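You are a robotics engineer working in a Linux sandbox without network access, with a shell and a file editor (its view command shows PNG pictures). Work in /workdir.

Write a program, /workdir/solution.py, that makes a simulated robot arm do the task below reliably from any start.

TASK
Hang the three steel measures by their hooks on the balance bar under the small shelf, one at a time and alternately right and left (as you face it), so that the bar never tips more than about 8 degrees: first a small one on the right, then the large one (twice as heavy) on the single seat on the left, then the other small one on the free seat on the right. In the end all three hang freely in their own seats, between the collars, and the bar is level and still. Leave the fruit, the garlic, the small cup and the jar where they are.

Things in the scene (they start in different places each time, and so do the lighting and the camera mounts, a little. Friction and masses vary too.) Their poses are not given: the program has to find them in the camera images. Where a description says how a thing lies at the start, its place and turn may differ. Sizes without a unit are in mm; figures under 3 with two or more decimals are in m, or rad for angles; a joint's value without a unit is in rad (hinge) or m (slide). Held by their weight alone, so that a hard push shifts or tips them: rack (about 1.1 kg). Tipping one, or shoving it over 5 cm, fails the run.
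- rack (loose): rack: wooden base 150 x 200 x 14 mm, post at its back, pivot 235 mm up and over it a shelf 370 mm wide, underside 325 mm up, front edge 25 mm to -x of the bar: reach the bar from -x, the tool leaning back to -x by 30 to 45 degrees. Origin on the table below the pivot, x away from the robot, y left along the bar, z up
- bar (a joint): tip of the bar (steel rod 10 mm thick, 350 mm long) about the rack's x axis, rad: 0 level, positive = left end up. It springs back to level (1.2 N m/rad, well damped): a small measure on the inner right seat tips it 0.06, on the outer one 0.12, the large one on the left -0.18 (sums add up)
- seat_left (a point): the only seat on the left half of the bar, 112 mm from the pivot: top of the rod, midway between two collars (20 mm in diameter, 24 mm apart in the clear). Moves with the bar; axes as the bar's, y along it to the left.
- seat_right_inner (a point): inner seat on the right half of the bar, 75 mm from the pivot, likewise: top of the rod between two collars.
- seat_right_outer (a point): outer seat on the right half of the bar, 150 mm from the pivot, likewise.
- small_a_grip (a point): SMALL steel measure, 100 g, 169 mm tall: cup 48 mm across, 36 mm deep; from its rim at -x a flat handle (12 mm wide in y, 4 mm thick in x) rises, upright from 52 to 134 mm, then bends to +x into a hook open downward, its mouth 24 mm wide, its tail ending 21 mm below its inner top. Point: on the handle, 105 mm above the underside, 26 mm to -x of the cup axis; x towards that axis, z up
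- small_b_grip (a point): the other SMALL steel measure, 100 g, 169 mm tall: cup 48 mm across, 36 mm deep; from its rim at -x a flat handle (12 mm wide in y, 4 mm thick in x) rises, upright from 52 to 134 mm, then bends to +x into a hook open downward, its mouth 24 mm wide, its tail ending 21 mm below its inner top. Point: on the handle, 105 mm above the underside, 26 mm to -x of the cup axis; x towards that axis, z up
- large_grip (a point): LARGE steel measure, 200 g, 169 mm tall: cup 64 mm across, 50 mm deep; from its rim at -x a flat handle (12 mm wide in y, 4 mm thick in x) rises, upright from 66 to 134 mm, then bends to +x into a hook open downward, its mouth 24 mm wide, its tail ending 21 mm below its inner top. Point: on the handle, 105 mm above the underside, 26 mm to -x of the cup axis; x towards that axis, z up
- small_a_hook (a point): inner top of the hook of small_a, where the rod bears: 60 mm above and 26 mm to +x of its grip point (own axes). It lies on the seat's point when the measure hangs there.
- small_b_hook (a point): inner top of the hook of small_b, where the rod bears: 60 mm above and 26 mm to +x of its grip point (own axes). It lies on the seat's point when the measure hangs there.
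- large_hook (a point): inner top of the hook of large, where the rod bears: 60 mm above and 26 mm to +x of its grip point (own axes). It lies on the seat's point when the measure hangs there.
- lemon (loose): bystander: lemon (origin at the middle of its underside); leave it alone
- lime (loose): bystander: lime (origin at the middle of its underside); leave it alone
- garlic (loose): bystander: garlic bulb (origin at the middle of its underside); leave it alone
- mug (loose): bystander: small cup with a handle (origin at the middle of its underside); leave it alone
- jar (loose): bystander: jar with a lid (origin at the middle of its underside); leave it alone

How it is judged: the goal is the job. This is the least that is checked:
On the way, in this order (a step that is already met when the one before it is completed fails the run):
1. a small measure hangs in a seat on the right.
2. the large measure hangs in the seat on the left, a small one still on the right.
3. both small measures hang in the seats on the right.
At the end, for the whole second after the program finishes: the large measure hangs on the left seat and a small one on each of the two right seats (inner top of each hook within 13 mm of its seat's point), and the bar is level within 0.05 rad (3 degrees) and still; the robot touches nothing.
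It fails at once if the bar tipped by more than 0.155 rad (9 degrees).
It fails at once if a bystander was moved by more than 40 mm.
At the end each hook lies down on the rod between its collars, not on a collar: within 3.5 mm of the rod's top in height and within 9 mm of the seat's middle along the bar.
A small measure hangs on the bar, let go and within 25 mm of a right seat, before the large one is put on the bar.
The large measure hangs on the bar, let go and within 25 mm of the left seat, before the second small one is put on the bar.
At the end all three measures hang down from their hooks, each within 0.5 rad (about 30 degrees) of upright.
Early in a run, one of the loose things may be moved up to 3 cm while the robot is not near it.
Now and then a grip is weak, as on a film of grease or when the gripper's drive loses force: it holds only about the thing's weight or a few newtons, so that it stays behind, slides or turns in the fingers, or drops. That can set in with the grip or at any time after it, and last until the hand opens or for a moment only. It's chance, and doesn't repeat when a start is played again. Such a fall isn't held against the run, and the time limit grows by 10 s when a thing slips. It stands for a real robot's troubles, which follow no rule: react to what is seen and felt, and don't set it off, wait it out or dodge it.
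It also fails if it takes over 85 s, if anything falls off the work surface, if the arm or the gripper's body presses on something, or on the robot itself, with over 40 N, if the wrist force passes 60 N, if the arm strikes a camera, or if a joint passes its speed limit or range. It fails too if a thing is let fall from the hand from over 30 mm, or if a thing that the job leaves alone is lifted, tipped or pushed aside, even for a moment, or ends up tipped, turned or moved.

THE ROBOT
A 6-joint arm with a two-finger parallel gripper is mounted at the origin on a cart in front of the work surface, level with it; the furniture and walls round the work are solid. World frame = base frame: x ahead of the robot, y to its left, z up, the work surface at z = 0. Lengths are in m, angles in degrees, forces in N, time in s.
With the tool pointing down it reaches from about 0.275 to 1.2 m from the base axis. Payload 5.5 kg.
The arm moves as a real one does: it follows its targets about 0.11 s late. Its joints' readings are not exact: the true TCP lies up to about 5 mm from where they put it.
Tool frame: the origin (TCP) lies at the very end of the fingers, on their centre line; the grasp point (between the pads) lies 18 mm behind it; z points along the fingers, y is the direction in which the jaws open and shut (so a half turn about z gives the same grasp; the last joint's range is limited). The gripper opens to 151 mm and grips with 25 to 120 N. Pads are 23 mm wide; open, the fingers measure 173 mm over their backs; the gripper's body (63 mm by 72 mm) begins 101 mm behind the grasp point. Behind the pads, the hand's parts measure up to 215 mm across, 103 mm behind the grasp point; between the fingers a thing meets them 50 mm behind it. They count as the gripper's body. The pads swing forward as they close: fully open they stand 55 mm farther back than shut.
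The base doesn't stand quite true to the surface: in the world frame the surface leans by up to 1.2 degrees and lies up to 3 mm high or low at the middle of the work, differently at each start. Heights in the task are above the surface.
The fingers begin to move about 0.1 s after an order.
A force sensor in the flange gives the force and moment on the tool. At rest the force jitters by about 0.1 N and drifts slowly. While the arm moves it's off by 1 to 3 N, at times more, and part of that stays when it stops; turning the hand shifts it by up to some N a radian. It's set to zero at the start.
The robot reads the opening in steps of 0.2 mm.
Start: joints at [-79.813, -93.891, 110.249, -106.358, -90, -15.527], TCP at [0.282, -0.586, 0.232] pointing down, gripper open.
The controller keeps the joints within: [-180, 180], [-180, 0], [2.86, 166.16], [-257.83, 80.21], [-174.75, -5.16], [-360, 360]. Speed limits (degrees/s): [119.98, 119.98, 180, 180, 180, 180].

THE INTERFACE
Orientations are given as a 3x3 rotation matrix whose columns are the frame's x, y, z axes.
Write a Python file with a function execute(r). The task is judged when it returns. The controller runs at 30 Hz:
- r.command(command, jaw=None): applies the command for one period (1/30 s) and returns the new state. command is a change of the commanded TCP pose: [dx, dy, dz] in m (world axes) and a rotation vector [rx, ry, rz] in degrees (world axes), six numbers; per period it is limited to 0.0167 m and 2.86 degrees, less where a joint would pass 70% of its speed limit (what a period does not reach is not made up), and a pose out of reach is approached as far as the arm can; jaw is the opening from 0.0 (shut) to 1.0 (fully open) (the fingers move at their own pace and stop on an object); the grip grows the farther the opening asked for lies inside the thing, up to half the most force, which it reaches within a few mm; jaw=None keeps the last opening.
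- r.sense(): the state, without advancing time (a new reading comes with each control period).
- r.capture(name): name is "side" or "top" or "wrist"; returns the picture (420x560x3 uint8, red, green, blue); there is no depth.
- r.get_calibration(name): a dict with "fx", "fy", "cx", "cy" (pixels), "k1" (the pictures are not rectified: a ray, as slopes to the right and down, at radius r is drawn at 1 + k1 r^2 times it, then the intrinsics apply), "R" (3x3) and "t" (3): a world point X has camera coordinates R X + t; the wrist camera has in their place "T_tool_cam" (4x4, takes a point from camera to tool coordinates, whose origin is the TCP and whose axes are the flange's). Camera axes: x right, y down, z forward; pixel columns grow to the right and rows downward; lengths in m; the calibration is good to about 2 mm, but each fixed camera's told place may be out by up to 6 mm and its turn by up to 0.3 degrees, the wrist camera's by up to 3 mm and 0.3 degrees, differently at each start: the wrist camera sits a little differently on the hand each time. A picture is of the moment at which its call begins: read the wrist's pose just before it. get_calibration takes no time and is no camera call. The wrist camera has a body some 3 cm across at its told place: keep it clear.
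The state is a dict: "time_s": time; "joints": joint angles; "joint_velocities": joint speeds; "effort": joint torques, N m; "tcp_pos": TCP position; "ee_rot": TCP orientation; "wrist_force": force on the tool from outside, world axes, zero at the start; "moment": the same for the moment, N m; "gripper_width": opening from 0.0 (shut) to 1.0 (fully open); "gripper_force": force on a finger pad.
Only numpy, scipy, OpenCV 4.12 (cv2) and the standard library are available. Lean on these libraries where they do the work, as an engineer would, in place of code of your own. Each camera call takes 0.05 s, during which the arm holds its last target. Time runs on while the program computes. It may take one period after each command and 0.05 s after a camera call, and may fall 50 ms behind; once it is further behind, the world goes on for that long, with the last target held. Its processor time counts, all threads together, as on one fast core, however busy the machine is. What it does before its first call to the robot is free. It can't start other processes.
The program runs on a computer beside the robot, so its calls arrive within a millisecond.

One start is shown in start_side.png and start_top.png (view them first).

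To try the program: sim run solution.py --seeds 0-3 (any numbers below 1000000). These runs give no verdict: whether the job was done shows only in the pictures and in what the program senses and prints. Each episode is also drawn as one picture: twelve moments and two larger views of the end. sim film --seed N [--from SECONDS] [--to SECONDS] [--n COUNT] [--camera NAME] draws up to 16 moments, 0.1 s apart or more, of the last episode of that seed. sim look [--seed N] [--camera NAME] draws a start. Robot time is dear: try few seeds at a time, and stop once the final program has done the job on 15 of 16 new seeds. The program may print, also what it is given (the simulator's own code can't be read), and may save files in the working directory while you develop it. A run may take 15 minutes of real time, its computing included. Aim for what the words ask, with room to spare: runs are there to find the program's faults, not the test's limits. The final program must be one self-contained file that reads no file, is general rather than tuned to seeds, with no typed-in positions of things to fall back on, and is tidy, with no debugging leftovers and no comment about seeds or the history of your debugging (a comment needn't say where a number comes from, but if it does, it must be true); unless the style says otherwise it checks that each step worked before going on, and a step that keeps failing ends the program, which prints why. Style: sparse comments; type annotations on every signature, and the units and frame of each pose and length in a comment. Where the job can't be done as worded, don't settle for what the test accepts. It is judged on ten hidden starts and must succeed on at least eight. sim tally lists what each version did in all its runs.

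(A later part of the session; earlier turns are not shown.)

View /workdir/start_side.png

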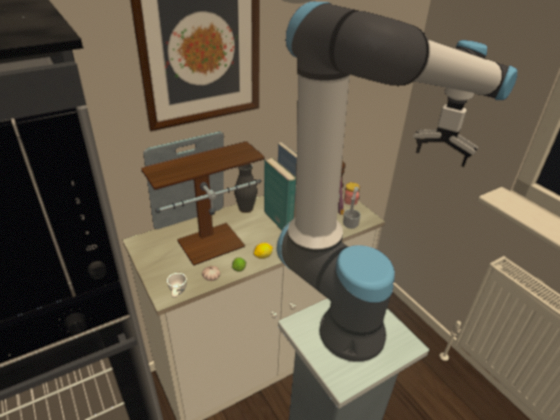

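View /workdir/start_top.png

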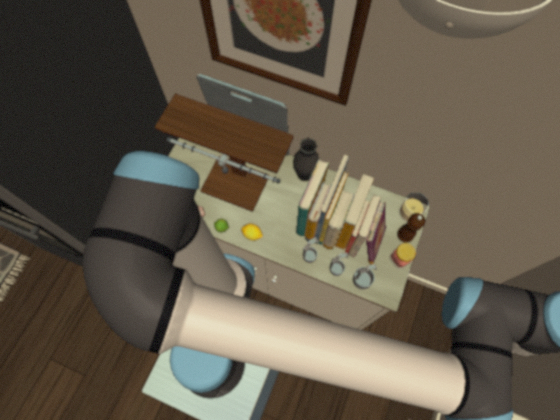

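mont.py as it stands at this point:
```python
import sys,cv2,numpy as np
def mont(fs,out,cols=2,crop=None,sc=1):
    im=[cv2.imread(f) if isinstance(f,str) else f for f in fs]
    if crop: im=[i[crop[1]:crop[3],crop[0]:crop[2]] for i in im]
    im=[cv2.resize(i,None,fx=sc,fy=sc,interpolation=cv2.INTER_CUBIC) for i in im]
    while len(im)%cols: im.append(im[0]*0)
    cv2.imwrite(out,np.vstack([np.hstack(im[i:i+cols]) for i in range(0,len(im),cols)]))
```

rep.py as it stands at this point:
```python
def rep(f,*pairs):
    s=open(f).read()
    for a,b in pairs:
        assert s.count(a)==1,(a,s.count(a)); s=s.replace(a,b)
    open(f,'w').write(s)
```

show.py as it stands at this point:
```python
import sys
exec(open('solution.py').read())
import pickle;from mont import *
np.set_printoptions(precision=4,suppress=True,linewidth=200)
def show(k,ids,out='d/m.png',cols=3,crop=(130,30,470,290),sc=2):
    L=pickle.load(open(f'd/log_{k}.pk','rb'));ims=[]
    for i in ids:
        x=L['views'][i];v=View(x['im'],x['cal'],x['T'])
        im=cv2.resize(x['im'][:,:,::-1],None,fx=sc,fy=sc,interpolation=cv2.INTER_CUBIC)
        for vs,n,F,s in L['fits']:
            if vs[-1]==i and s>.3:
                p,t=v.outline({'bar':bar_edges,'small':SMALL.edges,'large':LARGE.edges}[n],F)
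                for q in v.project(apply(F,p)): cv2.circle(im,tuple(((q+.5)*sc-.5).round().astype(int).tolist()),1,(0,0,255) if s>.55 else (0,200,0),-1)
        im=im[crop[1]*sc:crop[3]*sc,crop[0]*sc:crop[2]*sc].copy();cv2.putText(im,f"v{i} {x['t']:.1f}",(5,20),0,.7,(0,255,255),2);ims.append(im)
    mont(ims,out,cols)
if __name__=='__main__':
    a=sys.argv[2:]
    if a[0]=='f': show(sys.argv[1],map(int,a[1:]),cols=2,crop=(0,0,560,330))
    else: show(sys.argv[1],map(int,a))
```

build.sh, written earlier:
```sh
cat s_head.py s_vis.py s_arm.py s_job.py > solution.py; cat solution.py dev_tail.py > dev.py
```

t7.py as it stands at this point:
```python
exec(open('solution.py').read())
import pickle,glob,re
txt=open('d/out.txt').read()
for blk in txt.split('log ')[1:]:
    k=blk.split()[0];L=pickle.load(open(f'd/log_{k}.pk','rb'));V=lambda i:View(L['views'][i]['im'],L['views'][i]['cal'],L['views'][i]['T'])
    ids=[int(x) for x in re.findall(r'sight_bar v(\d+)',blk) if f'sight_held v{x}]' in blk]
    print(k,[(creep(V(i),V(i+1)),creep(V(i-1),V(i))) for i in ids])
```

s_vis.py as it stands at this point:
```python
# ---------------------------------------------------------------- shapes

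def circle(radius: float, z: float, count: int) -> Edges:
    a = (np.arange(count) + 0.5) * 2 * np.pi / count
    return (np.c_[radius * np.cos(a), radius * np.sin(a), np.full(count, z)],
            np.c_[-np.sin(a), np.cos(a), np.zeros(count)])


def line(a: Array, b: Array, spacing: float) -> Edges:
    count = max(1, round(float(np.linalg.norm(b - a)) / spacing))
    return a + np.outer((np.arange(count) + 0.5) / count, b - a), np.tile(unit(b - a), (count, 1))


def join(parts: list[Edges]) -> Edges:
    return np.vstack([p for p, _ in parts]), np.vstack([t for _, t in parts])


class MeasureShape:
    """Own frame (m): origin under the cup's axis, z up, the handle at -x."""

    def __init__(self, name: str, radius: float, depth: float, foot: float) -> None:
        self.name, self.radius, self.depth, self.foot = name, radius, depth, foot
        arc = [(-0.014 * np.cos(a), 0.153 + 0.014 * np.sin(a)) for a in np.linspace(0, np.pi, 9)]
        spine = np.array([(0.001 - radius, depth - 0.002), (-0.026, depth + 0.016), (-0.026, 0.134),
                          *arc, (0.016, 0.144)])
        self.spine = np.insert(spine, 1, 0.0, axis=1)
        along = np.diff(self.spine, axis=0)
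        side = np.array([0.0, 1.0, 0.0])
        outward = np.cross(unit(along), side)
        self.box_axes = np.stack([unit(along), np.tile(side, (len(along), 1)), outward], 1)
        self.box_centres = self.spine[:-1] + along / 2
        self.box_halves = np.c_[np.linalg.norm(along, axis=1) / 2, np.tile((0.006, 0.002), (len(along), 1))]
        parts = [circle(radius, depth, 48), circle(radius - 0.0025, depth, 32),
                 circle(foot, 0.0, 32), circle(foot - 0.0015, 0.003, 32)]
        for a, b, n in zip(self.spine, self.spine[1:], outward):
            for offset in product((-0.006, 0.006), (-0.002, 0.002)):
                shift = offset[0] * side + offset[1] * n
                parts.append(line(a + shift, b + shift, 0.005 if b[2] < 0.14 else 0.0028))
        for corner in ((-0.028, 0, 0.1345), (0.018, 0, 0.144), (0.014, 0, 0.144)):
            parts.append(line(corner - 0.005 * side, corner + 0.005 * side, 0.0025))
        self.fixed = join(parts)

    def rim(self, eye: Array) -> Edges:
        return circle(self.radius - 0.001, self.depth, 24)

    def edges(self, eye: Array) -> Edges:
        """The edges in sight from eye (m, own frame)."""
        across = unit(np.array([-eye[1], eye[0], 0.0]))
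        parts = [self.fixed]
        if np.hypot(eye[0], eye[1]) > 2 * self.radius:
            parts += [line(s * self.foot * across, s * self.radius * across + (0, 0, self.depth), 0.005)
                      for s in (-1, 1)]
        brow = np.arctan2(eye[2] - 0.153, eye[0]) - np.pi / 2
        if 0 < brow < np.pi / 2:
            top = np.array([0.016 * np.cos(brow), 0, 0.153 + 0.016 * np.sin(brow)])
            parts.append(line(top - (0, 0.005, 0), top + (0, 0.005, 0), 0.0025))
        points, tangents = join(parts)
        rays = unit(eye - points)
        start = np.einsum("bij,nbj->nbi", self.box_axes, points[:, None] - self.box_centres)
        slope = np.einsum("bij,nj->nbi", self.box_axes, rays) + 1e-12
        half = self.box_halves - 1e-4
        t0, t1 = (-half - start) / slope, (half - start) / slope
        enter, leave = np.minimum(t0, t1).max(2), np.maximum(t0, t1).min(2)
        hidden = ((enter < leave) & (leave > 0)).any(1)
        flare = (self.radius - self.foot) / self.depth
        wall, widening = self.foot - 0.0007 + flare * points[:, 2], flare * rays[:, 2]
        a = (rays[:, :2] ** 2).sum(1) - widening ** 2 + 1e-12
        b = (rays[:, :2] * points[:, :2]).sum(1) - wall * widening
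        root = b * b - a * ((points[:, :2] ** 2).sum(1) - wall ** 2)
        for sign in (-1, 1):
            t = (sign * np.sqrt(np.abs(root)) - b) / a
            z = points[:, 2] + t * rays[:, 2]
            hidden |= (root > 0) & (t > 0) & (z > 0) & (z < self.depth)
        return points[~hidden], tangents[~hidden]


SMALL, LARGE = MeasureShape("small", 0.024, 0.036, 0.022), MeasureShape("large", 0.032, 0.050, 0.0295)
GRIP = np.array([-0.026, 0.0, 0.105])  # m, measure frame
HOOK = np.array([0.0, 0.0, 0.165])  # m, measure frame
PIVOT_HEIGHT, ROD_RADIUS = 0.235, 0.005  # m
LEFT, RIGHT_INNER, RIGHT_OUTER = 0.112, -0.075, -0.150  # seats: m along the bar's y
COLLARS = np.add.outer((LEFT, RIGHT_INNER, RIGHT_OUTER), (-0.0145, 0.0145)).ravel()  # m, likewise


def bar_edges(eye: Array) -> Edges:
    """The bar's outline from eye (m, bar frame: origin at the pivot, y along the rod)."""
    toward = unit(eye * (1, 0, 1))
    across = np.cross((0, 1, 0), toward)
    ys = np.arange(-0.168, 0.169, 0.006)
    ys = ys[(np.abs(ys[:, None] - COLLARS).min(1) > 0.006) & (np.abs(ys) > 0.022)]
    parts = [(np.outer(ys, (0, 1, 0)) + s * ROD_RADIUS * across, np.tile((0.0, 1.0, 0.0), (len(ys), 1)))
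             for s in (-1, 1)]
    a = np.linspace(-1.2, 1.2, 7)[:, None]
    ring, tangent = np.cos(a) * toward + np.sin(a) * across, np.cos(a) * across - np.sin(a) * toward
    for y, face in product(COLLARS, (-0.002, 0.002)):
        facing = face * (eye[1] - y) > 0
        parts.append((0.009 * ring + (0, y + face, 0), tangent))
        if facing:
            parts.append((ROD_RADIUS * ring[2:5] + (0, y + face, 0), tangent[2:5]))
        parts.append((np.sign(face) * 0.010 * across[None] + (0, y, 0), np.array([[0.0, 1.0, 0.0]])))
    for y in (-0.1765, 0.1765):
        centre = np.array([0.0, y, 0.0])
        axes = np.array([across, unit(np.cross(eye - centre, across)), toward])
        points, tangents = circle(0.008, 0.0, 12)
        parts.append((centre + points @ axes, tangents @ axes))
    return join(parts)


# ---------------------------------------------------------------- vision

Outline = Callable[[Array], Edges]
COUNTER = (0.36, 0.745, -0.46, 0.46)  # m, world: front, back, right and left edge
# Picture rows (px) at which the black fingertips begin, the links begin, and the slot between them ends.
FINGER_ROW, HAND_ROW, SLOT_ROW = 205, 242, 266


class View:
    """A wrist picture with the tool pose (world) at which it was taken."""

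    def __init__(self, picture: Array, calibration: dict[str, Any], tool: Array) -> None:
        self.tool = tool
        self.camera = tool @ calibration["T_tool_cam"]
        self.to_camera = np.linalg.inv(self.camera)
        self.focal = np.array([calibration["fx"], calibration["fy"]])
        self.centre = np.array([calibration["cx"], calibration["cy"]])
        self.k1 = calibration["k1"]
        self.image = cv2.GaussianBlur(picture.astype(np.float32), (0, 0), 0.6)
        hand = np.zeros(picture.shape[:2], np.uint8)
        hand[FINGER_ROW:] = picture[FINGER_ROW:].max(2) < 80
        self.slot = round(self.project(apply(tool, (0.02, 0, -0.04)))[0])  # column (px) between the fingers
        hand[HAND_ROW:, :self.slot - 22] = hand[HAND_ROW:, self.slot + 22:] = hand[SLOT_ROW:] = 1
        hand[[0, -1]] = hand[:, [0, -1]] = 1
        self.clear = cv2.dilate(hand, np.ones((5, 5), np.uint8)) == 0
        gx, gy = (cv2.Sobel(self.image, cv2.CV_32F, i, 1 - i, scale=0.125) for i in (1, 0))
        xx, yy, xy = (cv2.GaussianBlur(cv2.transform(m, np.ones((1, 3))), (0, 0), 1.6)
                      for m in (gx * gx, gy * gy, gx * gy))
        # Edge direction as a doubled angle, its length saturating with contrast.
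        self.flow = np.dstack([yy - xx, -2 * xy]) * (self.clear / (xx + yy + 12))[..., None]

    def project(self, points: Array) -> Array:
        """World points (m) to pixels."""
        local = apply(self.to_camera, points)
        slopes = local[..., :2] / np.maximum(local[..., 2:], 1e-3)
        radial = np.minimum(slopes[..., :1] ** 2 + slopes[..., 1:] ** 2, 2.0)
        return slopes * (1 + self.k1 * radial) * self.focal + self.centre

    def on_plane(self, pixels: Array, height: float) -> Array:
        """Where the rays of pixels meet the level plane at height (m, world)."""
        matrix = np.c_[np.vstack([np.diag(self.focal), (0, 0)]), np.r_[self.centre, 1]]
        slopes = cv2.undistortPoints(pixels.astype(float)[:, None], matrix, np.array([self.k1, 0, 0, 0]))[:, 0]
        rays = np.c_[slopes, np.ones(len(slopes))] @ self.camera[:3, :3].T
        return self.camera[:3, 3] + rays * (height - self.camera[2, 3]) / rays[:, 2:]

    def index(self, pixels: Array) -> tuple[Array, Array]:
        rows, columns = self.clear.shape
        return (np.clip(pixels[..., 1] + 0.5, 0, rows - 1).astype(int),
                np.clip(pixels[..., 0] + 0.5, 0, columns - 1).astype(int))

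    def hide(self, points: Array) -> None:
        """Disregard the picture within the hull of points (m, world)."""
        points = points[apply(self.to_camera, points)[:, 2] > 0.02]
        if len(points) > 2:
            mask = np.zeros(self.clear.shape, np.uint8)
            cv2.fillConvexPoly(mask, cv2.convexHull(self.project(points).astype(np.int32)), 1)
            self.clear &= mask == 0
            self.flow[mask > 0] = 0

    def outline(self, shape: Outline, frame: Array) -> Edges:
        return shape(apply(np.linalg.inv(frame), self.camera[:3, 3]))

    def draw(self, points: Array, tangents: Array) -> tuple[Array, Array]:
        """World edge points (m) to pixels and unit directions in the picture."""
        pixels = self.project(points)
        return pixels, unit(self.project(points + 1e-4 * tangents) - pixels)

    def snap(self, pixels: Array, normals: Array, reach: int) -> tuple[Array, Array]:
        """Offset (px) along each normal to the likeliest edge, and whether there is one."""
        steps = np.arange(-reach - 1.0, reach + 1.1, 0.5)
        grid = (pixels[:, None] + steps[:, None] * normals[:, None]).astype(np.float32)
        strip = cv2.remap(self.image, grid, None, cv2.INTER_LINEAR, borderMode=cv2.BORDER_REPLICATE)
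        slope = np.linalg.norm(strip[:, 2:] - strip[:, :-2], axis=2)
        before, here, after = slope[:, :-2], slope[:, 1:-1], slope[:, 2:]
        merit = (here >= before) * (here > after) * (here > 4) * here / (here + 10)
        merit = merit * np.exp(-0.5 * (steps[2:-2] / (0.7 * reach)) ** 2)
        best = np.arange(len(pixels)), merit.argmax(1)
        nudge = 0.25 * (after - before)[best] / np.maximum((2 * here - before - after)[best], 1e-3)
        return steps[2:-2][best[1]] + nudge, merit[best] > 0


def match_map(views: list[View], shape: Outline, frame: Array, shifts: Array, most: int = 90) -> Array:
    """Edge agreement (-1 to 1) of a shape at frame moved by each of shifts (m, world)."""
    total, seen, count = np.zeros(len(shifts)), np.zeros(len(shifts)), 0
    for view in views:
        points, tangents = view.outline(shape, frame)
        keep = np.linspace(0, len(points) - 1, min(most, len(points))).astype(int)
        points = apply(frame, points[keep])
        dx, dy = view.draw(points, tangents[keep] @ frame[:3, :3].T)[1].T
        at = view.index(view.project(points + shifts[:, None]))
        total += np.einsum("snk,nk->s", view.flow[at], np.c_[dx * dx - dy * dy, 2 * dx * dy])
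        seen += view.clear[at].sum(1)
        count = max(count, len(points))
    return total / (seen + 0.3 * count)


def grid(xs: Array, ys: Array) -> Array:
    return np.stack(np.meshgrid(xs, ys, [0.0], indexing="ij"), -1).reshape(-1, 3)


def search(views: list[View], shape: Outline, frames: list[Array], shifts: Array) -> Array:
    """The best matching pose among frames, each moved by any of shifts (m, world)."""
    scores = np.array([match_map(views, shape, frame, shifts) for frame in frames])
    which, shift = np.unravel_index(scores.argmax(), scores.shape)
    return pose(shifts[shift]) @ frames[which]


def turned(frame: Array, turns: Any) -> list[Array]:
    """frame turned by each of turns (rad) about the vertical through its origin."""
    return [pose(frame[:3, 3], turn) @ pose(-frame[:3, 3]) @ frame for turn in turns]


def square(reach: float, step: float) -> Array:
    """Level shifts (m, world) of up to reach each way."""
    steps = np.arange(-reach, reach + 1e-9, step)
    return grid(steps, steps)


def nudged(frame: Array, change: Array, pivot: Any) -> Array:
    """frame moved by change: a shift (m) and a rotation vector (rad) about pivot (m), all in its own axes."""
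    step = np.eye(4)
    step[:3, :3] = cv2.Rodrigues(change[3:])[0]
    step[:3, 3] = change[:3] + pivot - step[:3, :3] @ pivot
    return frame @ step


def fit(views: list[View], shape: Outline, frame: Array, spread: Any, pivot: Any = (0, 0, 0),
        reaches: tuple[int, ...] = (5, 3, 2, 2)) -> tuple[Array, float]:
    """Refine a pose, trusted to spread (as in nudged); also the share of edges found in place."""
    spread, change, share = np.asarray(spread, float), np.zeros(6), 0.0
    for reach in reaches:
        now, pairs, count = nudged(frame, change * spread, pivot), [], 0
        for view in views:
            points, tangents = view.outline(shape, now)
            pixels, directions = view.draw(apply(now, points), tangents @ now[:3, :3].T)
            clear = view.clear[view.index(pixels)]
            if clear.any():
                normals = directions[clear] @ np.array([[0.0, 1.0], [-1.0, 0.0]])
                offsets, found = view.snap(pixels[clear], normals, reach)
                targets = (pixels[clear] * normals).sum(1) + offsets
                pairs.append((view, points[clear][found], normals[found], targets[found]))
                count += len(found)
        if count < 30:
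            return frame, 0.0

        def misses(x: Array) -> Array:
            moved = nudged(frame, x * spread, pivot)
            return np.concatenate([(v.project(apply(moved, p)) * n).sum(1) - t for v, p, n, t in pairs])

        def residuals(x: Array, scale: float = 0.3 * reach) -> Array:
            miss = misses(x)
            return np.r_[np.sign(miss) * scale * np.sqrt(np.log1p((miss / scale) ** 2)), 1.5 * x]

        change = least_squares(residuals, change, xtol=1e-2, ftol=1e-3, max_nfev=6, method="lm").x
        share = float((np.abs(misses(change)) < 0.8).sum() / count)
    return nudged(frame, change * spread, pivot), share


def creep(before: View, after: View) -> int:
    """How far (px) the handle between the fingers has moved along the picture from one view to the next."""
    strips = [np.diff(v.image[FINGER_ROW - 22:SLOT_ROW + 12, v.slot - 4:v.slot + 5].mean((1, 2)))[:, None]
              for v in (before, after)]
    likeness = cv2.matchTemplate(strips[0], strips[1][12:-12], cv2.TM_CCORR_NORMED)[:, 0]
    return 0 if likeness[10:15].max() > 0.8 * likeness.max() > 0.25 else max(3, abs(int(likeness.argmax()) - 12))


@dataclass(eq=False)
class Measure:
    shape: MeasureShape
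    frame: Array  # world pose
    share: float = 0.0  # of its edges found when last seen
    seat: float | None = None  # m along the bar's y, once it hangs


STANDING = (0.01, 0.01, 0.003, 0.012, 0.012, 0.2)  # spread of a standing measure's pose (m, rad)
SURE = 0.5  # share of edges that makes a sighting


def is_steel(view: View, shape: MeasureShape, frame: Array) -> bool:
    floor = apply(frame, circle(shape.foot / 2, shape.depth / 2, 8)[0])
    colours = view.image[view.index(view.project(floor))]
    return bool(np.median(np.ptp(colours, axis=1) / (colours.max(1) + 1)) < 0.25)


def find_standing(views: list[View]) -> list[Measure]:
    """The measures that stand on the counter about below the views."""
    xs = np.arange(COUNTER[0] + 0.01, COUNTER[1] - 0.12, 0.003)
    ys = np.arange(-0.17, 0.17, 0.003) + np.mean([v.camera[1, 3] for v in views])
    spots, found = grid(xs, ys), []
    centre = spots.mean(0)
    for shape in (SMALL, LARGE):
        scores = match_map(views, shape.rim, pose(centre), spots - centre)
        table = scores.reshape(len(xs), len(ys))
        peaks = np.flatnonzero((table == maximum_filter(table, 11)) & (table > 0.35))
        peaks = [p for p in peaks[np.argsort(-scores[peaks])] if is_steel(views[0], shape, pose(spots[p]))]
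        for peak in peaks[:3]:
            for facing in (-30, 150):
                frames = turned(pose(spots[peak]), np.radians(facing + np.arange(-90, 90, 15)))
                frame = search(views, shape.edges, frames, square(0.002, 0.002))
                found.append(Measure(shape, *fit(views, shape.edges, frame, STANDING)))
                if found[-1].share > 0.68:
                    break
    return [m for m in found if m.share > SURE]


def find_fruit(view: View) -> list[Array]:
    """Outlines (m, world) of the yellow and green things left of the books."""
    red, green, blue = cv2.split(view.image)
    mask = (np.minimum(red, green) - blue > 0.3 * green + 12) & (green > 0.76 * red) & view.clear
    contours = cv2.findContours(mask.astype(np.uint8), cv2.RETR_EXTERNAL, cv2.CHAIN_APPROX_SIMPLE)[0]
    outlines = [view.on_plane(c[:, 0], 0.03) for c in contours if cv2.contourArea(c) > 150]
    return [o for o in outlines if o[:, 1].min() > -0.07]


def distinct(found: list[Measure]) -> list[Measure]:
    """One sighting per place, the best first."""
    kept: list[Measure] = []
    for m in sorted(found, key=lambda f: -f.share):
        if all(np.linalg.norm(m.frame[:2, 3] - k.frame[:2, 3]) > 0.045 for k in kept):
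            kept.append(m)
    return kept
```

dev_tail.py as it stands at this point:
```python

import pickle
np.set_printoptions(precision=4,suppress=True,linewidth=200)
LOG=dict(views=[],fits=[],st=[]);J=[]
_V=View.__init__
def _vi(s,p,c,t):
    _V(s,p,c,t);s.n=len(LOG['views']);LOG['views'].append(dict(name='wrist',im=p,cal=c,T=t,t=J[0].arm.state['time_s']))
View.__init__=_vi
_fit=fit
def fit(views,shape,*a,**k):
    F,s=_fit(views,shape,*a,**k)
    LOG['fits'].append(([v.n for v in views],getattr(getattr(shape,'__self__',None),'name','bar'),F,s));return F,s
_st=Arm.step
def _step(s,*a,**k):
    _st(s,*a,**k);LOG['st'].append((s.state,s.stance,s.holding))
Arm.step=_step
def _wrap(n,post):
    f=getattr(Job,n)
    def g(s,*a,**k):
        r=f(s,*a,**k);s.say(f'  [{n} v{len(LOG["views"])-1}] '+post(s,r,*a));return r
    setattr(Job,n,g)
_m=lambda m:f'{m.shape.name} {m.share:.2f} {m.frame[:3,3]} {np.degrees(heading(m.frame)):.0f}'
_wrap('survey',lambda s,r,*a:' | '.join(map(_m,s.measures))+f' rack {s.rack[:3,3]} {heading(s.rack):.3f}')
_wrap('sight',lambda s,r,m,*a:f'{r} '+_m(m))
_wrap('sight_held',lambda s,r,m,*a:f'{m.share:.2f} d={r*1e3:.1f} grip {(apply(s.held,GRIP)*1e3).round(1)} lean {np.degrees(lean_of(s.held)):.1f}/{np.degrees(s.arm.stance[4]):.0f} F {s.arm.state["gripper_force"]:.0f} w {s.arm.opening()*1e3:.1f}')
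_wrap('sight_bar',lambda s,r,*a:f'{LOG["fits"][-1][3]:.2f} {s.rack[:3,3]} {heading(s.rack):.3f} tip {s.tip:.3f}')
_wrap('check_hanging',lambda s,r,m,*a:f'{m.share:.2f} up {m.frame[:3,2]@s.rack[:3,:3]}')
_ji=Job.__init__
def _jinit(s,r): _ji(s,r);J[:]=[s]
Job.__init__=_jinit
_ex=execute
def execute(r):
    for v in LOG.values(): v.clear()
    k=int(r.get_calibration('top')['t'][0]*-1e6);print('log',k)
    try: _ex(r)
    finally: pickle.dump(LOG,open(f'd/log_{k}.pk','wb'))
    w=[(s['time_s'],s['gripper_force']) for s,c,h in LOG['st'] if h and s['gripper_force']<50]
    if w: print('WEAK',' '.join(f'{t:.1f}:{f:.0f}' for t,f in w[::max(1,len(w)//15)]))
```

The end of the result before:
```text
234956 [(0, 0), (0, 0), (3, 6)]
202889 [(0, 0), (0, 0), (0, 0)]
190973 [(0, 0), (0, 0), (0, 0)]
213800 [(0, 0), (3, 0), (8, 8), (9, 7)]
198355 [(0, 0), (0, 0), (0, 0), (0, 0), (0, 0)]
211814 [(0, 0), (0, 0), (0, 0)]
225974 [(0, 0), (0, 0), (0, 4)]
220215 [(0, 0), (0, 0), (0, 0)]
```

```bash
cd /workdir; cat > t8.py <<'E'
exec(open('solution.py').read())
import pickle;from mont import *
ims=[]
for k,i in ((234956,24),(213800,17),(213800,24),(198355,29),(220215,10)):
    L=pickle.load(open(f'd/log_{k}.pk','rb'));V=lambda i:View(L['views'][i]['im'],L['views'][i]['cal'],L['views'][i]['T'])
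    for v in (V(i),V(i+1)): ims.append(v.image[170:290,v.slot-25:v.slot+25,::-1].astype('u1'))
mont(ims,'d/m.png',10,None,4)
E
python3 t8.py
```

View /workdir/d/m.png

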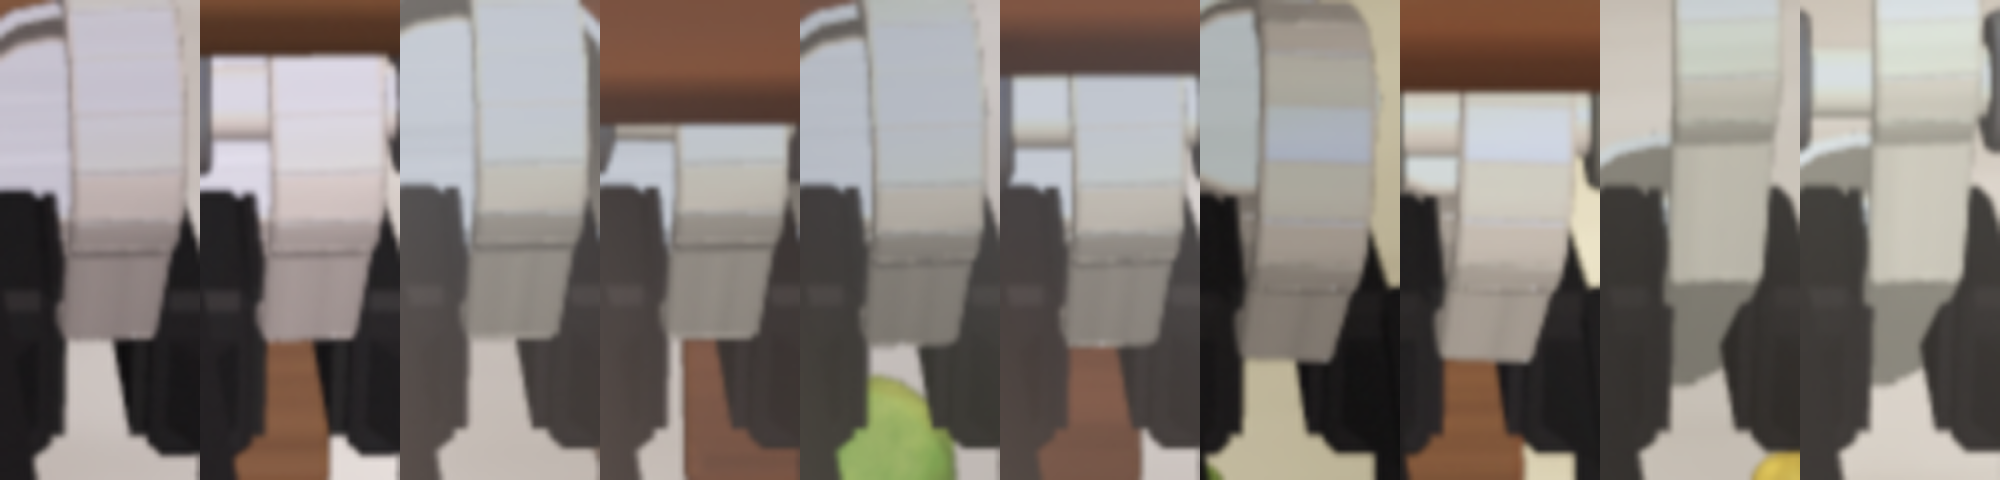

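```bash
cd /workdir; python3 - <<'E'
from rep import rep
rep('s_vis.py',('''    strips = [np.diff(v.image[FINGER_ROW - 22:SLOT_ROW + 12, v.slot - 4:v.slot + 5].mean((1, 2)))[:, None]
              for v in (before, after)]
    likeness = cv2.matchTemplate(strips[0], strips[1][12:-12], cv2.TM_CCORR_NORMED)[:, 0]
''','''    top = FINGER_ROW - 12 + int(after.clear[FINGER_ROW - 12:, after.slot].argmax()) + 3
    if top > HAND_ROW - 15:
        return 0
    old, new = (np.diff(v.image[:, v.slot - 4:v.slot + 5].mean((1, 2)))[:, None] for v in (before, after))
    likeness = cv2.matchTemplate(old[top - 12:HAND_ROW + 18], new[top:HAND_ROW + 6], cv2.TM_CCORR_NORMED)[:, 0]
'''))
rep('t7.py',("    print(k,[(creep(V(i),V(i+1)),creep(V(i-1),V(i))) for i in ids])","""    def H(i):
        v=V(i+1);F=[f for f in L['fits'] if f[0]==[i] and f[1]=='bar'][-1][2];rack=pose(F[:3,3],heading(F))
        v.hide(apply(rack,list(product(np.linspace(-0.027, 0.11, 5), np.linspace(-0.187, 0.187, 12), (0.09, 0.108)))));return v
    def sh(v,n): v.image=np.roll(v.image,n,0);return v
    print(k,[(creep(V(i),H(i)),creep(V(i-1),V(i)),creep(sh(V(i),7),H(i)),creep(sh(V(i),25),H(i))) for i in ids])"""))
E
sh build.sh; python3 t7.py
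```

```text
234956 [(0, 0, 7, 12), (0, 0, 7, 4), (0, 0, 7, 10)]
202889 [(0, 0, 7, 9), (0, 0, 7, 9), (0, 0, 7, 6)]
190973 [(0, 0, 7, 4), (0, 0, 7, 8), (0, 0, 7, 12)]
213800 [(0, 0, 7, 12), (0, 0, 7, 4), (0, 0, 7, 12), (0, 0, 7, 12)]
198355 [(0, 0, 7, 3), (0, 0, 7, 12), (0, 0, 7, 11), (0, 0, 7, 11), (0, 0, 7, 10)]
211814 [(0, 0, 7, 11), (0, 0, 7, 3), (0, 0, 7, 10)]
225974 [(0, 0, 7, 12), (0, 0, 7, 3), (0, 4, 7, 5)]
220215 [(0, 0, 7, 12), (0, 0, 7, 12), (0, 0, 7, 5)]
```

```bash
cd /workdir; sed -i "s|w\[::max(1,len(w)//15)\]|w[::max(1,len(w)//7)]|" dev_tail.py; sh build.sh; sim run dev.py --seeds 14-21 > d/out.txt; cat > f.sh <<'E'
grep -v 'sight v.*True\|d=[012]\.\|drawn\|sight_bar\|check_hang\|printed' d/out.txt | cut -c1-200 | sed 's/peaks (.*): //'
E
sh f.sh
```

```text
seed 14: ran (43.23 s, 3.13 s of it while the program computed)
  {'wrist_N': 4.3, 'joint_speed': 0.53}
    log 198124
      6.0 s    [survey v5] small 0.76 [ 0.4066 -0.236   0.0015] -35 | small 0.73 [ 0.4603 -0.0355 -0.0002] -16 | large 0.83 [ 0.4197 -0.363   0.0012] -48 rack [0.5361 0.2251 0.2375] -0.005
     17.2 s  small measure let go [ 0.9 -1.2 -1.2] mm from its seat, bar at +0.122 rad
     19.3 s    [sight v13] False small 0.76 [ 0.4066 -0.236   0.0015] -35
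     28.9 s  large measure let go [ 1.6 -1.1 -2.9] mm from its seat, bar at -0.043 rad
     39.5 s  small measure let go [ 1.8 -0.5 -2.9] mm from its seat, bar at +0.006 rad
     41.9 s  the bar stands at +0.008 rad, within 0.001
     41.9 s  done
seed 15: ran (18.84 s, 4.24 s of it while the program computed)
  {'wrist_N': 3.33, 'joint_speed': 0.56}
    log 212554
     15.4 s  stopped: found 3 measures, and 39% of the bar's outline
seed 16: ran (49.63 s, 3.02 s of it while the program computed)
  {'wrist_N': 6.31, 'joint_speed': 0.53}
    log 210778
      6.0 s    [survey v5] small 0.82 [ 0.4195 -0.1535  0.0028] -32 | small 0.76 [ 0.4093 -0.2467  0.0041] -30 | large 0.81 [ 0.4098 -0.3644  0.006 ] -36 rack [0.5294 0.2216 0.2397] 0.052
     18.4 s  small measure let go [ 1.3 -0.2 -2.4] mm from its seat, bar at +0.123 rad
     30.0 s  large measure let go [ 1.1 -1.1 -2.9] mm from its seat, bar at -0.050 rad
     37.3 s  setback: the grip gave way on lifting
     45.9 s  small measure let go [ 1.5  0.1 -3.6] mm from its seat, bar at -0.001 rad
     48.3 s  the bar stands at +0.003 rad, within 0.001
     48.3 s  done
    WEAK 35.2:48 35.3:4 35.4:4 35.5:4 35.6:4 35.7:4 35.8:4
seed 17: ran (44.61 s, 3.66 s of it while the program computed)
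  {'wrist_N': 5.14, 'joint_speed': 0.53}
    log 197211
      6.0 s    [survey v5] small 0.78 [ 0.4228 -0.1856  0.0013] -26 | small 0.74 [ 0.4075 -0.2606 -0.0014] -38 | large 0.72 [ 0.492  -0.0307  0.0017] -14 rack [0.5276 0.2072 0.2363] -0.063
     19.1 s  small measure let go [ 0.8 -1.9 -1.7] mm from its seat, bar at +0.114 rad
     26.6 s    [sight_held v20] 0.67 d=7.2 grip [ -2.1  -0.7 -16.2] lean 38.9/36 F 64 w 8.9
     30.2 s  large measure let go [-0.1 -2.2 -0.4] mm from its seat, bar at -0.040 rad
     40.9 s  small measure let go [-0.4 -1.9 -2.8] mm from its seat, bar at +0.029 rad
     43.3 s  the bar stands at +0.033 rad, within 0.001
     43.3 s  done
    WEAK 25.2:26 25.2:20
seed 18: ran (43.13 s, 3.03 s of it while the program computed)
  {'wrist_N': 8.11, 'joint_speed': 0.53}
    log 204221
      6.0 s    [survey v5] small 0.79 [ 0.4182 -0.3627  0.0024] -43 | small 0.79 [ 0.3987 -0.2684  0.0011] -55 | large 0.75 [ 0.4595 -0.0459  0.0033] -22 rack [0.5339 0.3007 0.2359] 0.078
     18.4 s  small measure let go [ 1.  -1.9 -2.5] mm from its seat, bar at +0.118 rad
     27.8 s  large measure let go [ 0.5 -1.2 -1.8] mm from its seat, bar at -0.048 rad
     39.5 s  small measure let go [ 1.2 -0.4 -2.3] mm from its seat, bar at +0.016 rad
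     41.8 s  the bar stands at +0.010 rad, within 0.002
     41.8 s  done
seed 19: ran (50.22 s, 3.3 s of it while the program computed)
  {'wrist_N': 5.41, 'joint_speed': 0.55}
    log 205045
      6.0 s    [survey v5] small 0.80 [ 0.3745 -0.2968 -0.0027] -34 | small 0.76 [ 0.418  -0.1331 -0.0021] -38 | large 0.82 [ 0.4067 -0.3653 -0.0033] -42 rack [0.5603 0.2869 0.2359] -0.111
     17.4 s  small measure let go [ 1.  -3.2 -2.5] mm from its seat, bar at +0.127 rad
     29.9 s  large measure let go [-0.1 -0.1 -0.1] mm from its seat, bar at -0.029 rad
     32.8 s    [sight v20] False small 0.76 [ 0.3763 -0.2979 -0.0042] -37
     32.8 s  setback: the small measure is not where it was
     40.6 s    [sight_held v26] 0.78 d=3.2 grip [ -1.   -2.1 -19.6] lean 36.3/36 F 60 w 9.1
     46.5 s  small measure let go [ 1.5  0.1 -3.4] mm from its seat, bar at +0.037 rad
     48.9 s  the bar stands at +0.034 rad, within 0.001
     48.9 s  done
seed 20: ran (44.98 s, 3.19 s of it while the program computed)
  {'wrist_N': 6.22, 'joint_speed': 0.52}
    log 208915
      6.0 s    [survey v5] small 0.76 [ 0.4179 -0.1681  0.0011] -23 | small 0.76 [ 0.4183 -0.2811  0.0028] -33 | large 0.76 [ 0.4132 -0.382   0.0046] -44 rack [0.5248 0.2065 0.2379] -0.086
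     18.1 s  small measure let go [ 0.9  0.7 -1.1] mm from its seat, bar at +0.121 rad
     29.6 s  large measure let go [ 1.9  0.  -2.8] mm from its seat, bar at -0.051 rad
     41.3 s  small measure let go [ 0.4 -0.2 -3.5] mm from its seat, bar at +0.000 rad
     43.6 s  the bar stands at +0.002 rad, within 0.001
     43.6 s  done
seed 21: ran (49.67 s, 3.85 s of it while the program computed)
  {'wrist_N': 5.2, 'joint_speed': 0.52}
    log 235210
      6.0 s    [survey v5] small 0.71 [ 0.5349 -0.0229  0.0007] -32 | small 0.69 [ 0.4263 -0.4161  0.0035] -49 | large 0.73 [ 0.4254 -0.2441  0.0031] -22 rack [0.5566 0.2419 0.2361] -0.128
     14.2 s  setback: the grip gave way on lifting
     22.6 s  small measure let go [ 0.7 -1.  -2.1] mm from its seat, bar at +0.121 rad
     34.3 s  large measure let go [ 0.5 -0.8 -1.3] mm from its seat, bar at -0.052 rad
     46.0 s  small measure let go [ 1.5  3.3 -2.8] mm from its seat, bar at +0.003 rad
     48.3 s  the bar stands at -0.005 rad, within 0.001
     48.3 s  done
    WEAK 12.0:30 12.1:5 12.2:5 12.4:5 12.6:5 12.7:5 12.8:5
8 run
```

```bash
cd /workdir; python3 - <<'E'
from show import *
c=(0,0,560,300)
show(212554,[5,11],'d/a.png',2,c);show(205045,[20,5],'d/b.png',2,c);show(205045,[-1,18],'d/c.png',2,c)
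mont(['d/a.png','d/b.png','d/c.png'],'d/m.png',1,None,.8)
L=pickle.load(open('d/log_212554.pk','rb'));print([(f[0],f[2][:3,3],heading(f[2]),f[3]) for f in L['fits'] if f[1]=='bar'])
E
grep -A60 'log 205045' d/out.txt | grep 'sight_bar\|sight v'| head -24
```

View /workdir/d/m.png

```text
[([5], array([0.5008, 0.1979, 0.237 ]), -0.08971610614733509, 0.411214953271028), ([11], array([0.5011, 0.1977, 0.2364]), -0.09111241297448067, 0.3925233644859813)]
      9.7 s    [sight v6] True small 0.86 [ 0.4187 -0.1325 -0.0044] -39
      9.7 s    [sight v6] True small 0.73 [ 0.3749 -0.2978 -0.0039] -35
     14.0 s    [sight_bar v10] 0.76 [0.5581 0.2878 0.238 ] -0.110 tip -0.000
     17.4 s    [sight_bar v12] 0.72 [0.5583 0.2882 0.2381] -0.109 tip 0.127
     19.6 s    [sight v13] True large 0.87 [ 0.4075 -0.3655 -0.0067] -42
     19.6 s    [sight v13] True small 0.76 [ 0.3763 -0.2979 -0.0042] -37
     26.2 s    [sight_bar v17] 0.62 [0.5558 0.2885 0.24  ] -0.105 tip 0.131
     29.9 s    [sight_bar v19] 0.67 [0.5551 0.2893 0.2415] -0.104 tip -0.029
     32.8 s    [sight v20] False small 0.76 [ 0.3763 -0.2979 -0.0042] -37
     38.2 s    [sight v23] True small 0.89 [ 0.3744 -0.3138 -0.0056] -89
     43.1 s    [sight_bar v27] 0.75 [0.5557 0.2888 0.2421] -0.094 tip -0.017
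     46.5 s    [sight_bar v29] 0.78 [0.5556 0.2885 0.2422] -0.091 tip 0.037
     48.0 s    [sight_bar v30] 0.82 [0.5563 0.2878 0.2432] -0.092 tip 0.035
     48.4 s    [sight_bar v31] 0.79 [0.5563 0.2878 0.2432] -0.093 tip 0.034
     48.9 s    [sight_bar v32] 0.82 [0.5563 0.2878 0.2432] -0.093 tip 0.034
     10.3 s    [sight v6] True small 0.86 [ 0.4188 -0.1687 -0.0026] -25
     10.3 s    [sight v6] True small 0.68 [ 0.419  -0.2824  0.0012] -33
     14.3 s    [sight_bar v10] 0.64 [0.5239 0.2058 0.2369] -0.086 tip -0.001
     18.1 s    [sight_bar v12] 0.79 [0.5236 0.2057 0.2367] -0.082 tip 0.121
     20.1 s    [sight v13] True large 0.85 [ 0.4145 -0.3822  0.0017] -45
     20.1 s    [sight v13] True small 0.78 [ 0.4191 -0.2797  0.0017] -50
     26.1 s    [sight_bar v17] 0.83 [0.5253 0.2077 0.2376] -0.084 tip 0.124
     29.6 s    [sight_bar v19] 0.69 [0.5251 0.208  0.2377] -0.089 tip -0.051
     32.1 s    [sight v20] True small 0.67 [ 0.4201 -0.2817  0.0009] -33
```

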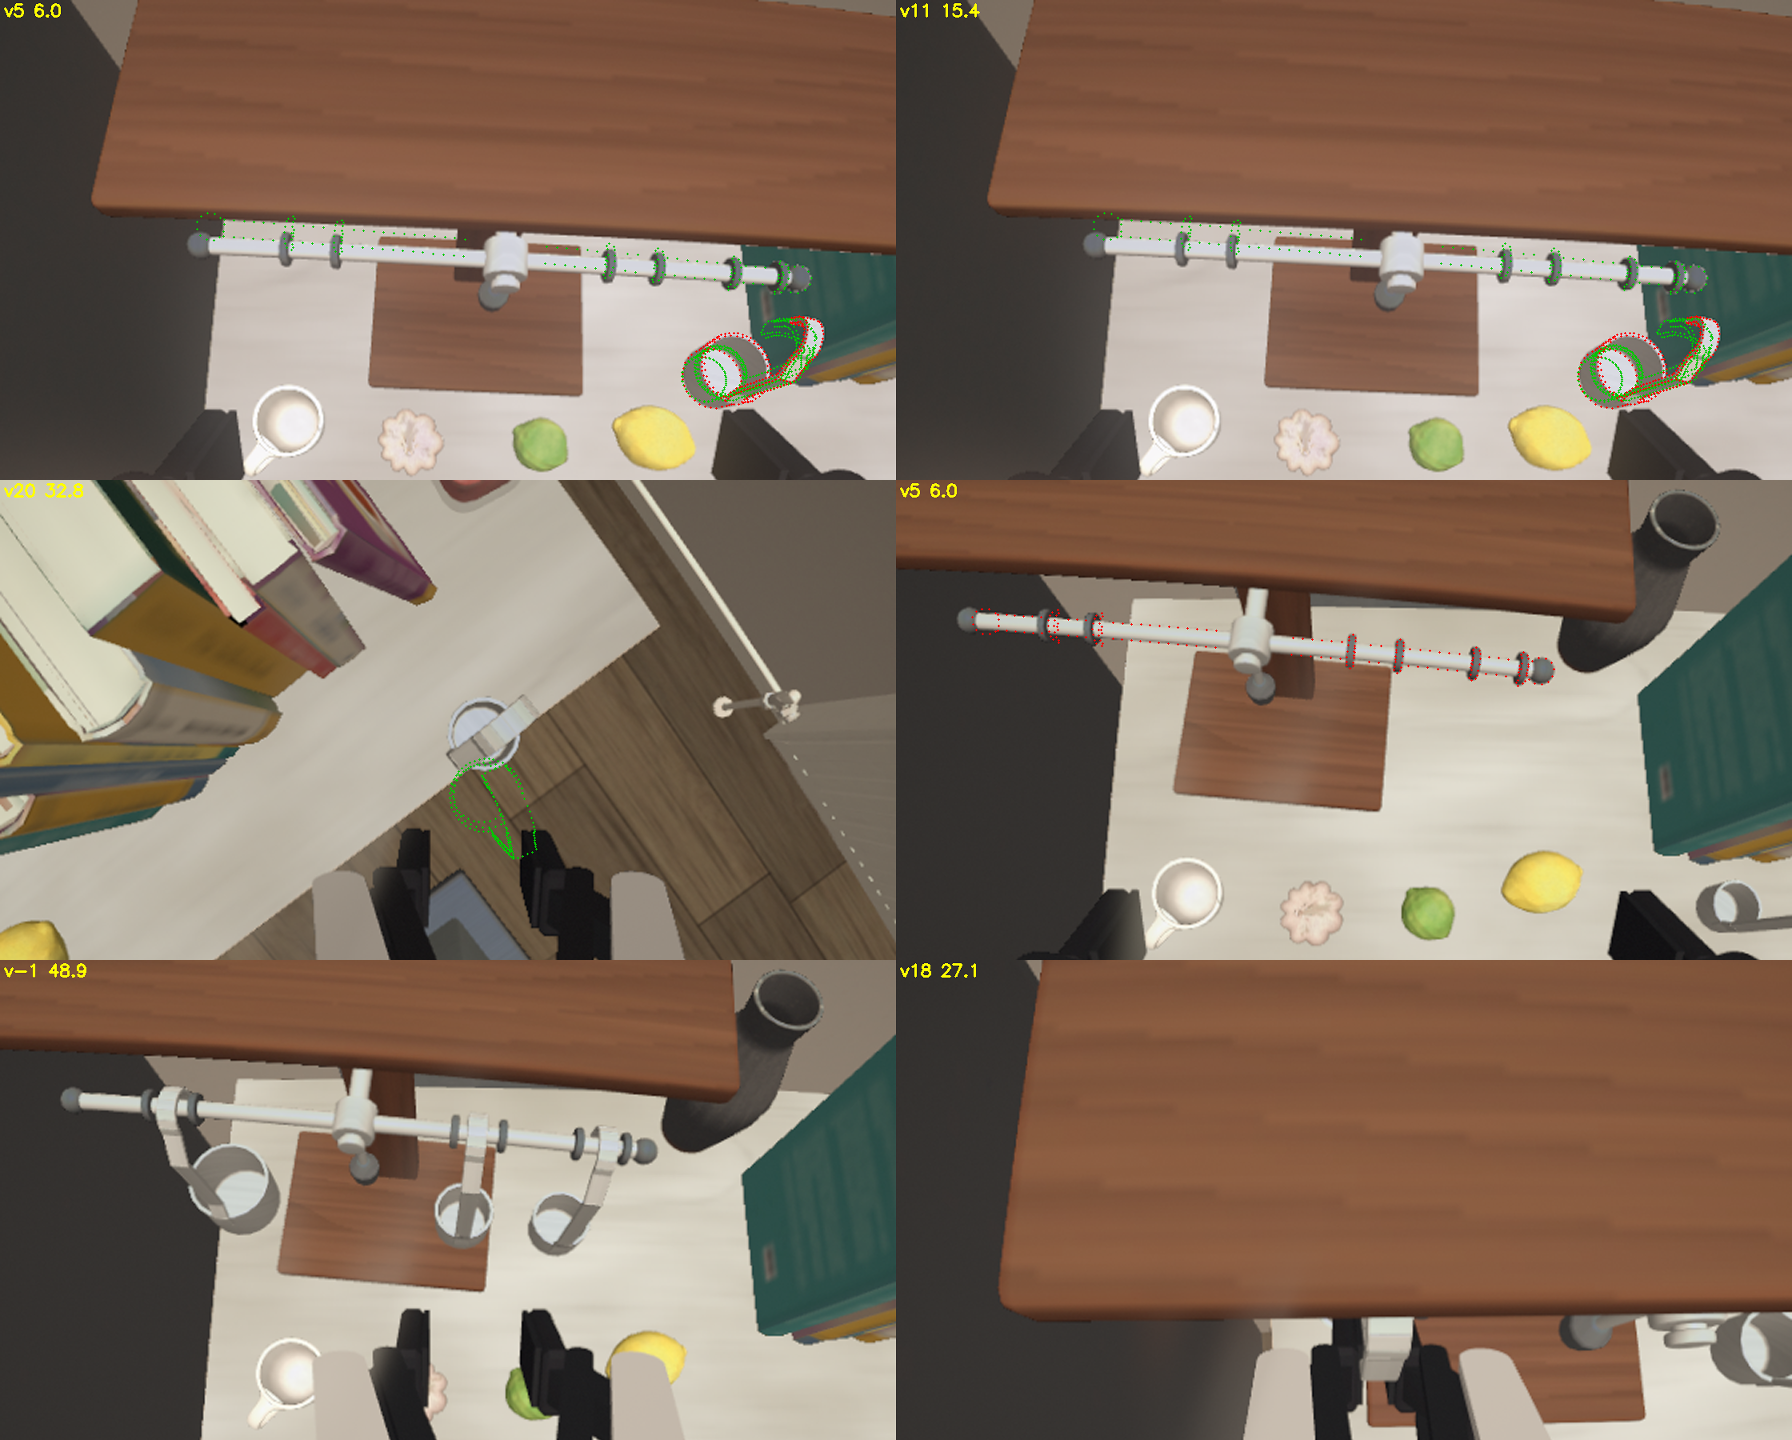

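```bash
cd /workdir; grep -A60 'log 205045' d/out.txt | sed -n 12,20p; sim film --seed 19 --from 19.5 --to 24.5 --n 12 --camera wrist; python3 - <<'E'
exec(open('solution.py').read())
import pickle
L=pickle.load(open('d/log_205045.pk','rb'))
m=Measure(SMALL,pose((.3763,-.2979,-.004),np.radians(-37)))
for s,c,h in L['st'][::3]:
    if 19<s['time_s']<24.5: print(round(s['time_s'],1),c.round(3),h,clearance(c[None],HAND,measure_boxes(m)).round(3),s['wrist_force'].round(1))
E
```

```text
     19.6 s    [sight v13] True small 0.76 [ 0.3763 -0.2979 -0.0042] -37
     22.0 s    [sight_held v16] 0.90 d=0.4 grip [ -1.5  -1.4 -16.2] lean 11.5/12 F 60 w 9.1
     26.2 s    [sight_held v17] 0.87 d=0.6 grip [ -1.3  -1.3 -16.4] lean 11.7/34 F 60 w 9.1
     26.2 s    [sight_bar v17] 0.62 [0.5558 0.2885 0.24  ] -0.105 tip 0.131
     29.9 s    [sight_bar v19] 0.67 [0.5551 0.2893 0.2415] -0.104 tip -0.029
     29.9 s  large measure let go [-0.1 -0.1 -0.1] mm from its seat, bar at -0.029 rad
     29.9 s    [check_hanging v19] 0.76 up [ 0.0489 -0.0118  0.9987]
     32.8 s    [sight v20] False small 0.76 [ 0.3763 -0.2979 -0.0042] -37
     32.8 s  setback: the small measure is not where it was
picture: /workdir/pics/part_1_19.png
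19.0 [ 0.388 -0.25   0.196 -0.628  0.272] False [0.035] [ 0.9  0.6 -1.2]
19.1 [ 0.382 -0.282  0.194 -0.67   0.249] False [0.029] [-0.2  0.4 -0.4]
19.2 [ 0.377 -0.311  0.193 -0.706  0.228] False [0.028] [ 1.5  0.2 -2. ]
19.3 [ 0.374 -0.328  0.192 -0.729  0.215] False [0.027] [-0.7 -0.4 -1.2]
19.4 [ 0.372 -0.334  0.192 -0.737  0.21 ] False [0.027] [-0.9 -1.5  0. ]
19.5 [ 0.372 -0.335  0.191 -0.738  0.209] False [0.027] [-0.2 -0.3 -0.9]
19.6 [ 0.372 -0.335  0.191 -0.738  0.209] False [0.027] [-0.2  0.5 -0.4]
19.8 [ 0.372 -0.335  0.19  -0.738  0.209] False [0.026] [-0.3  0.5 -0.3]
19.9 [ 0.373 -0.336  0.185 -0.737  0.209] False [0.02] [0.1 0.5 0.9]
20.0 [ 0.375 -0.338  0.173 -0.733  0.209] False [0.009] [-0.3 -0.1  1.3]
20.1 [ 0.378 -0.34   0.156 -0.73   0.209] False [-0.001] [-0.7 -0.1 -0.7]
20.2 [ 0.38  -0.342  0.139 -0.728  0.209] False [-0.003] [1.2 0.4 0. ]
20.3 [ 0.383 -0.345  0.121 -0.727  0.209] False [-0.006] [-0.8  1.  -0.3]
20.4 [ 0.386 -0.347  0.104 -0.727  0.209] False [-0.01] [-1.   1.3  0.7]
20.5 [ 0.388 -0.349  0.09  -0.727  0.209] False [-0.009] [ 0.5  1.3 -0.1]
20.6 [ 0.389 -0.35   0.083 -0.727  0.209] False [-0.007] [-0.9  1.3 -1.6]
20.7 [ 0.39  -0.351  0.081 -0.727  0.209] False [-0.007] [-0.8  0.3 -1.8]
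20.8 [ 0.39  -0.351  0.08  -0.727  0.209] False [-0.007] [-0.2  0.4 -0.3]
20.9 [ 0.39  -0.351  0.08  -0.727  0.209] False [-0.007] [-0.3  0.3 -0.1]
21.0 [ 0.39  -0.351  0.08  -0.727  0.209] False [-0.007] [-0.4  0.5 -0.2]
21.1 [ 0.39  -0.351  0.08  -0.727  0.209] False [-0.007] [-0.4  0.5  0.1]
21.2 [ 0.39  -0.351  0.08  -0.727  0.209] False [-0.007] [-1.   1.2  4. ]
21.4 [ 0.39  -0.351  0.081 -0.727  0.209] True [-0.007] [-0.8  1.2  3.9]
21.5 [ 0.39  -0.351  0.082 -0.727  0.209] True [-0.007] [-0.1  0.7  0.6]
21.6 [ 0.39  -0.351  0.087 -0.727  0.209] True [-0.007] [-0.8  0.1 -3.5]
21.7 [ 0.39  -0.351  0.093 -0.727  0.209] True [-0.007] [-0.3  0.2 -3. ]
21.8 [ 0.39  -0.351  0.095 -0.727  0.209] True [-0.007] [-0.8  0.3 -2.4]
21.9 [ 0.39  -0.351  0.095 -0.727  0.209] True [-0.007] [ 0.   0.  -2.3]
22.0 [ 0.39  -0.351  0.095 -0.727  0.209] True [-0.007] [-0.2 -0.1 -2.5]
22.4 [ 0.39  -0.351  0.097 -0.727  0.209] True [-0.006] [-0.   0.1 -3. ]
22.5 [ 0.39  -0.353  0.107 -0.73   0.207] True [-0.002] [-0.5  0.4 -4.2]
22.6 [ 0.392 -0.36   0.129 -0.738  0.202] True [0.012] [-0.8  2.7 -5.2]
22.7 [ 0.395 -0.371  0.157 -0.751  0.192] True [0.033] [-1.5  1.8 -3.6]
22.8 [ 0.399 -0.383  0.188 -0.766  0.182] True [0.056] [ 0.4  1.2 -3.7]
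22.9 [ 0.402 -0.395  0.218 -0.781  0.172] True [0.085] [ 0.5  0.5 -1.2]
23.0 [ 0.405 -0.406  0.247 -0.794  0.162] True [0.113] [-0.3  1.  -1.2]
23.1 [ 0.407 -0.407  0.269 -0.797  0.155] True [0.131] [ 0.8 -2.1 -0.4]
23.2 [ 0.407 -0.39   0.277 -0.782  0.154] True [0.13] [ 1.1 -2.1  0.5]
23.3 [ 0.405 -0.362  0.276 -0.755  0.156] True [0.119] [ 0.4 -3.5  0.3]
23.4 [ 0.403 -0.329  0.272 -0.723  0.16 ] True [0.109] [ 0.9  0.  -0.3]
23.5 [ 0.401 -0.297  0.268 -0.692  0.163] True [0.103] [ 1.1 -0.6 -1.3]
23.6 [ 0.399 -0.264  0.264 -0.66   0.167] True [0.1] [-0.1 -0.6 -4.3]
23.7 [ 0.397 -0.231  0.26  -0.629  0.171] True [0.102] [-0.9 -0.3 -3.2]
23.8 [ 0.395 -0.199  0.256 -0.597  0.174] True [0.111] [-0.6  0.1 -0.8]
23.9 [ 0.393 -0.166  0.252 -0.566  0.178] True [0.128] [-0.7 -0.5 -2.8]
24.0 [ 0.391 -0.133  0.248 -0.534  0.181] True [0.149] [-0.4 -1.4 -1.7]
24.1 [ 0.388 -0.101  0.244 -0.503  0.185] True [0.174] [-0.1 -0.2 -2. ]
24.2 [ 0.387 -0.068  0.24  -0.467  0.189] True [0.201] [ 1.2  0.4 -3.1]
24.3 [ 0.385 -0.035  0.238 -0.419  0.193] True [0.206] [-1.1 -0.4 -2.6]
24.4 [ 0.384 -0.002  0.239 -0.354  0.199] True [0.205] [-0.2 -0.  -4.3]
24.5 [ 0.384  0.031  0.241 -0.279  0.205] True [0.205] [-0.5 -0.  -2.8]
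```

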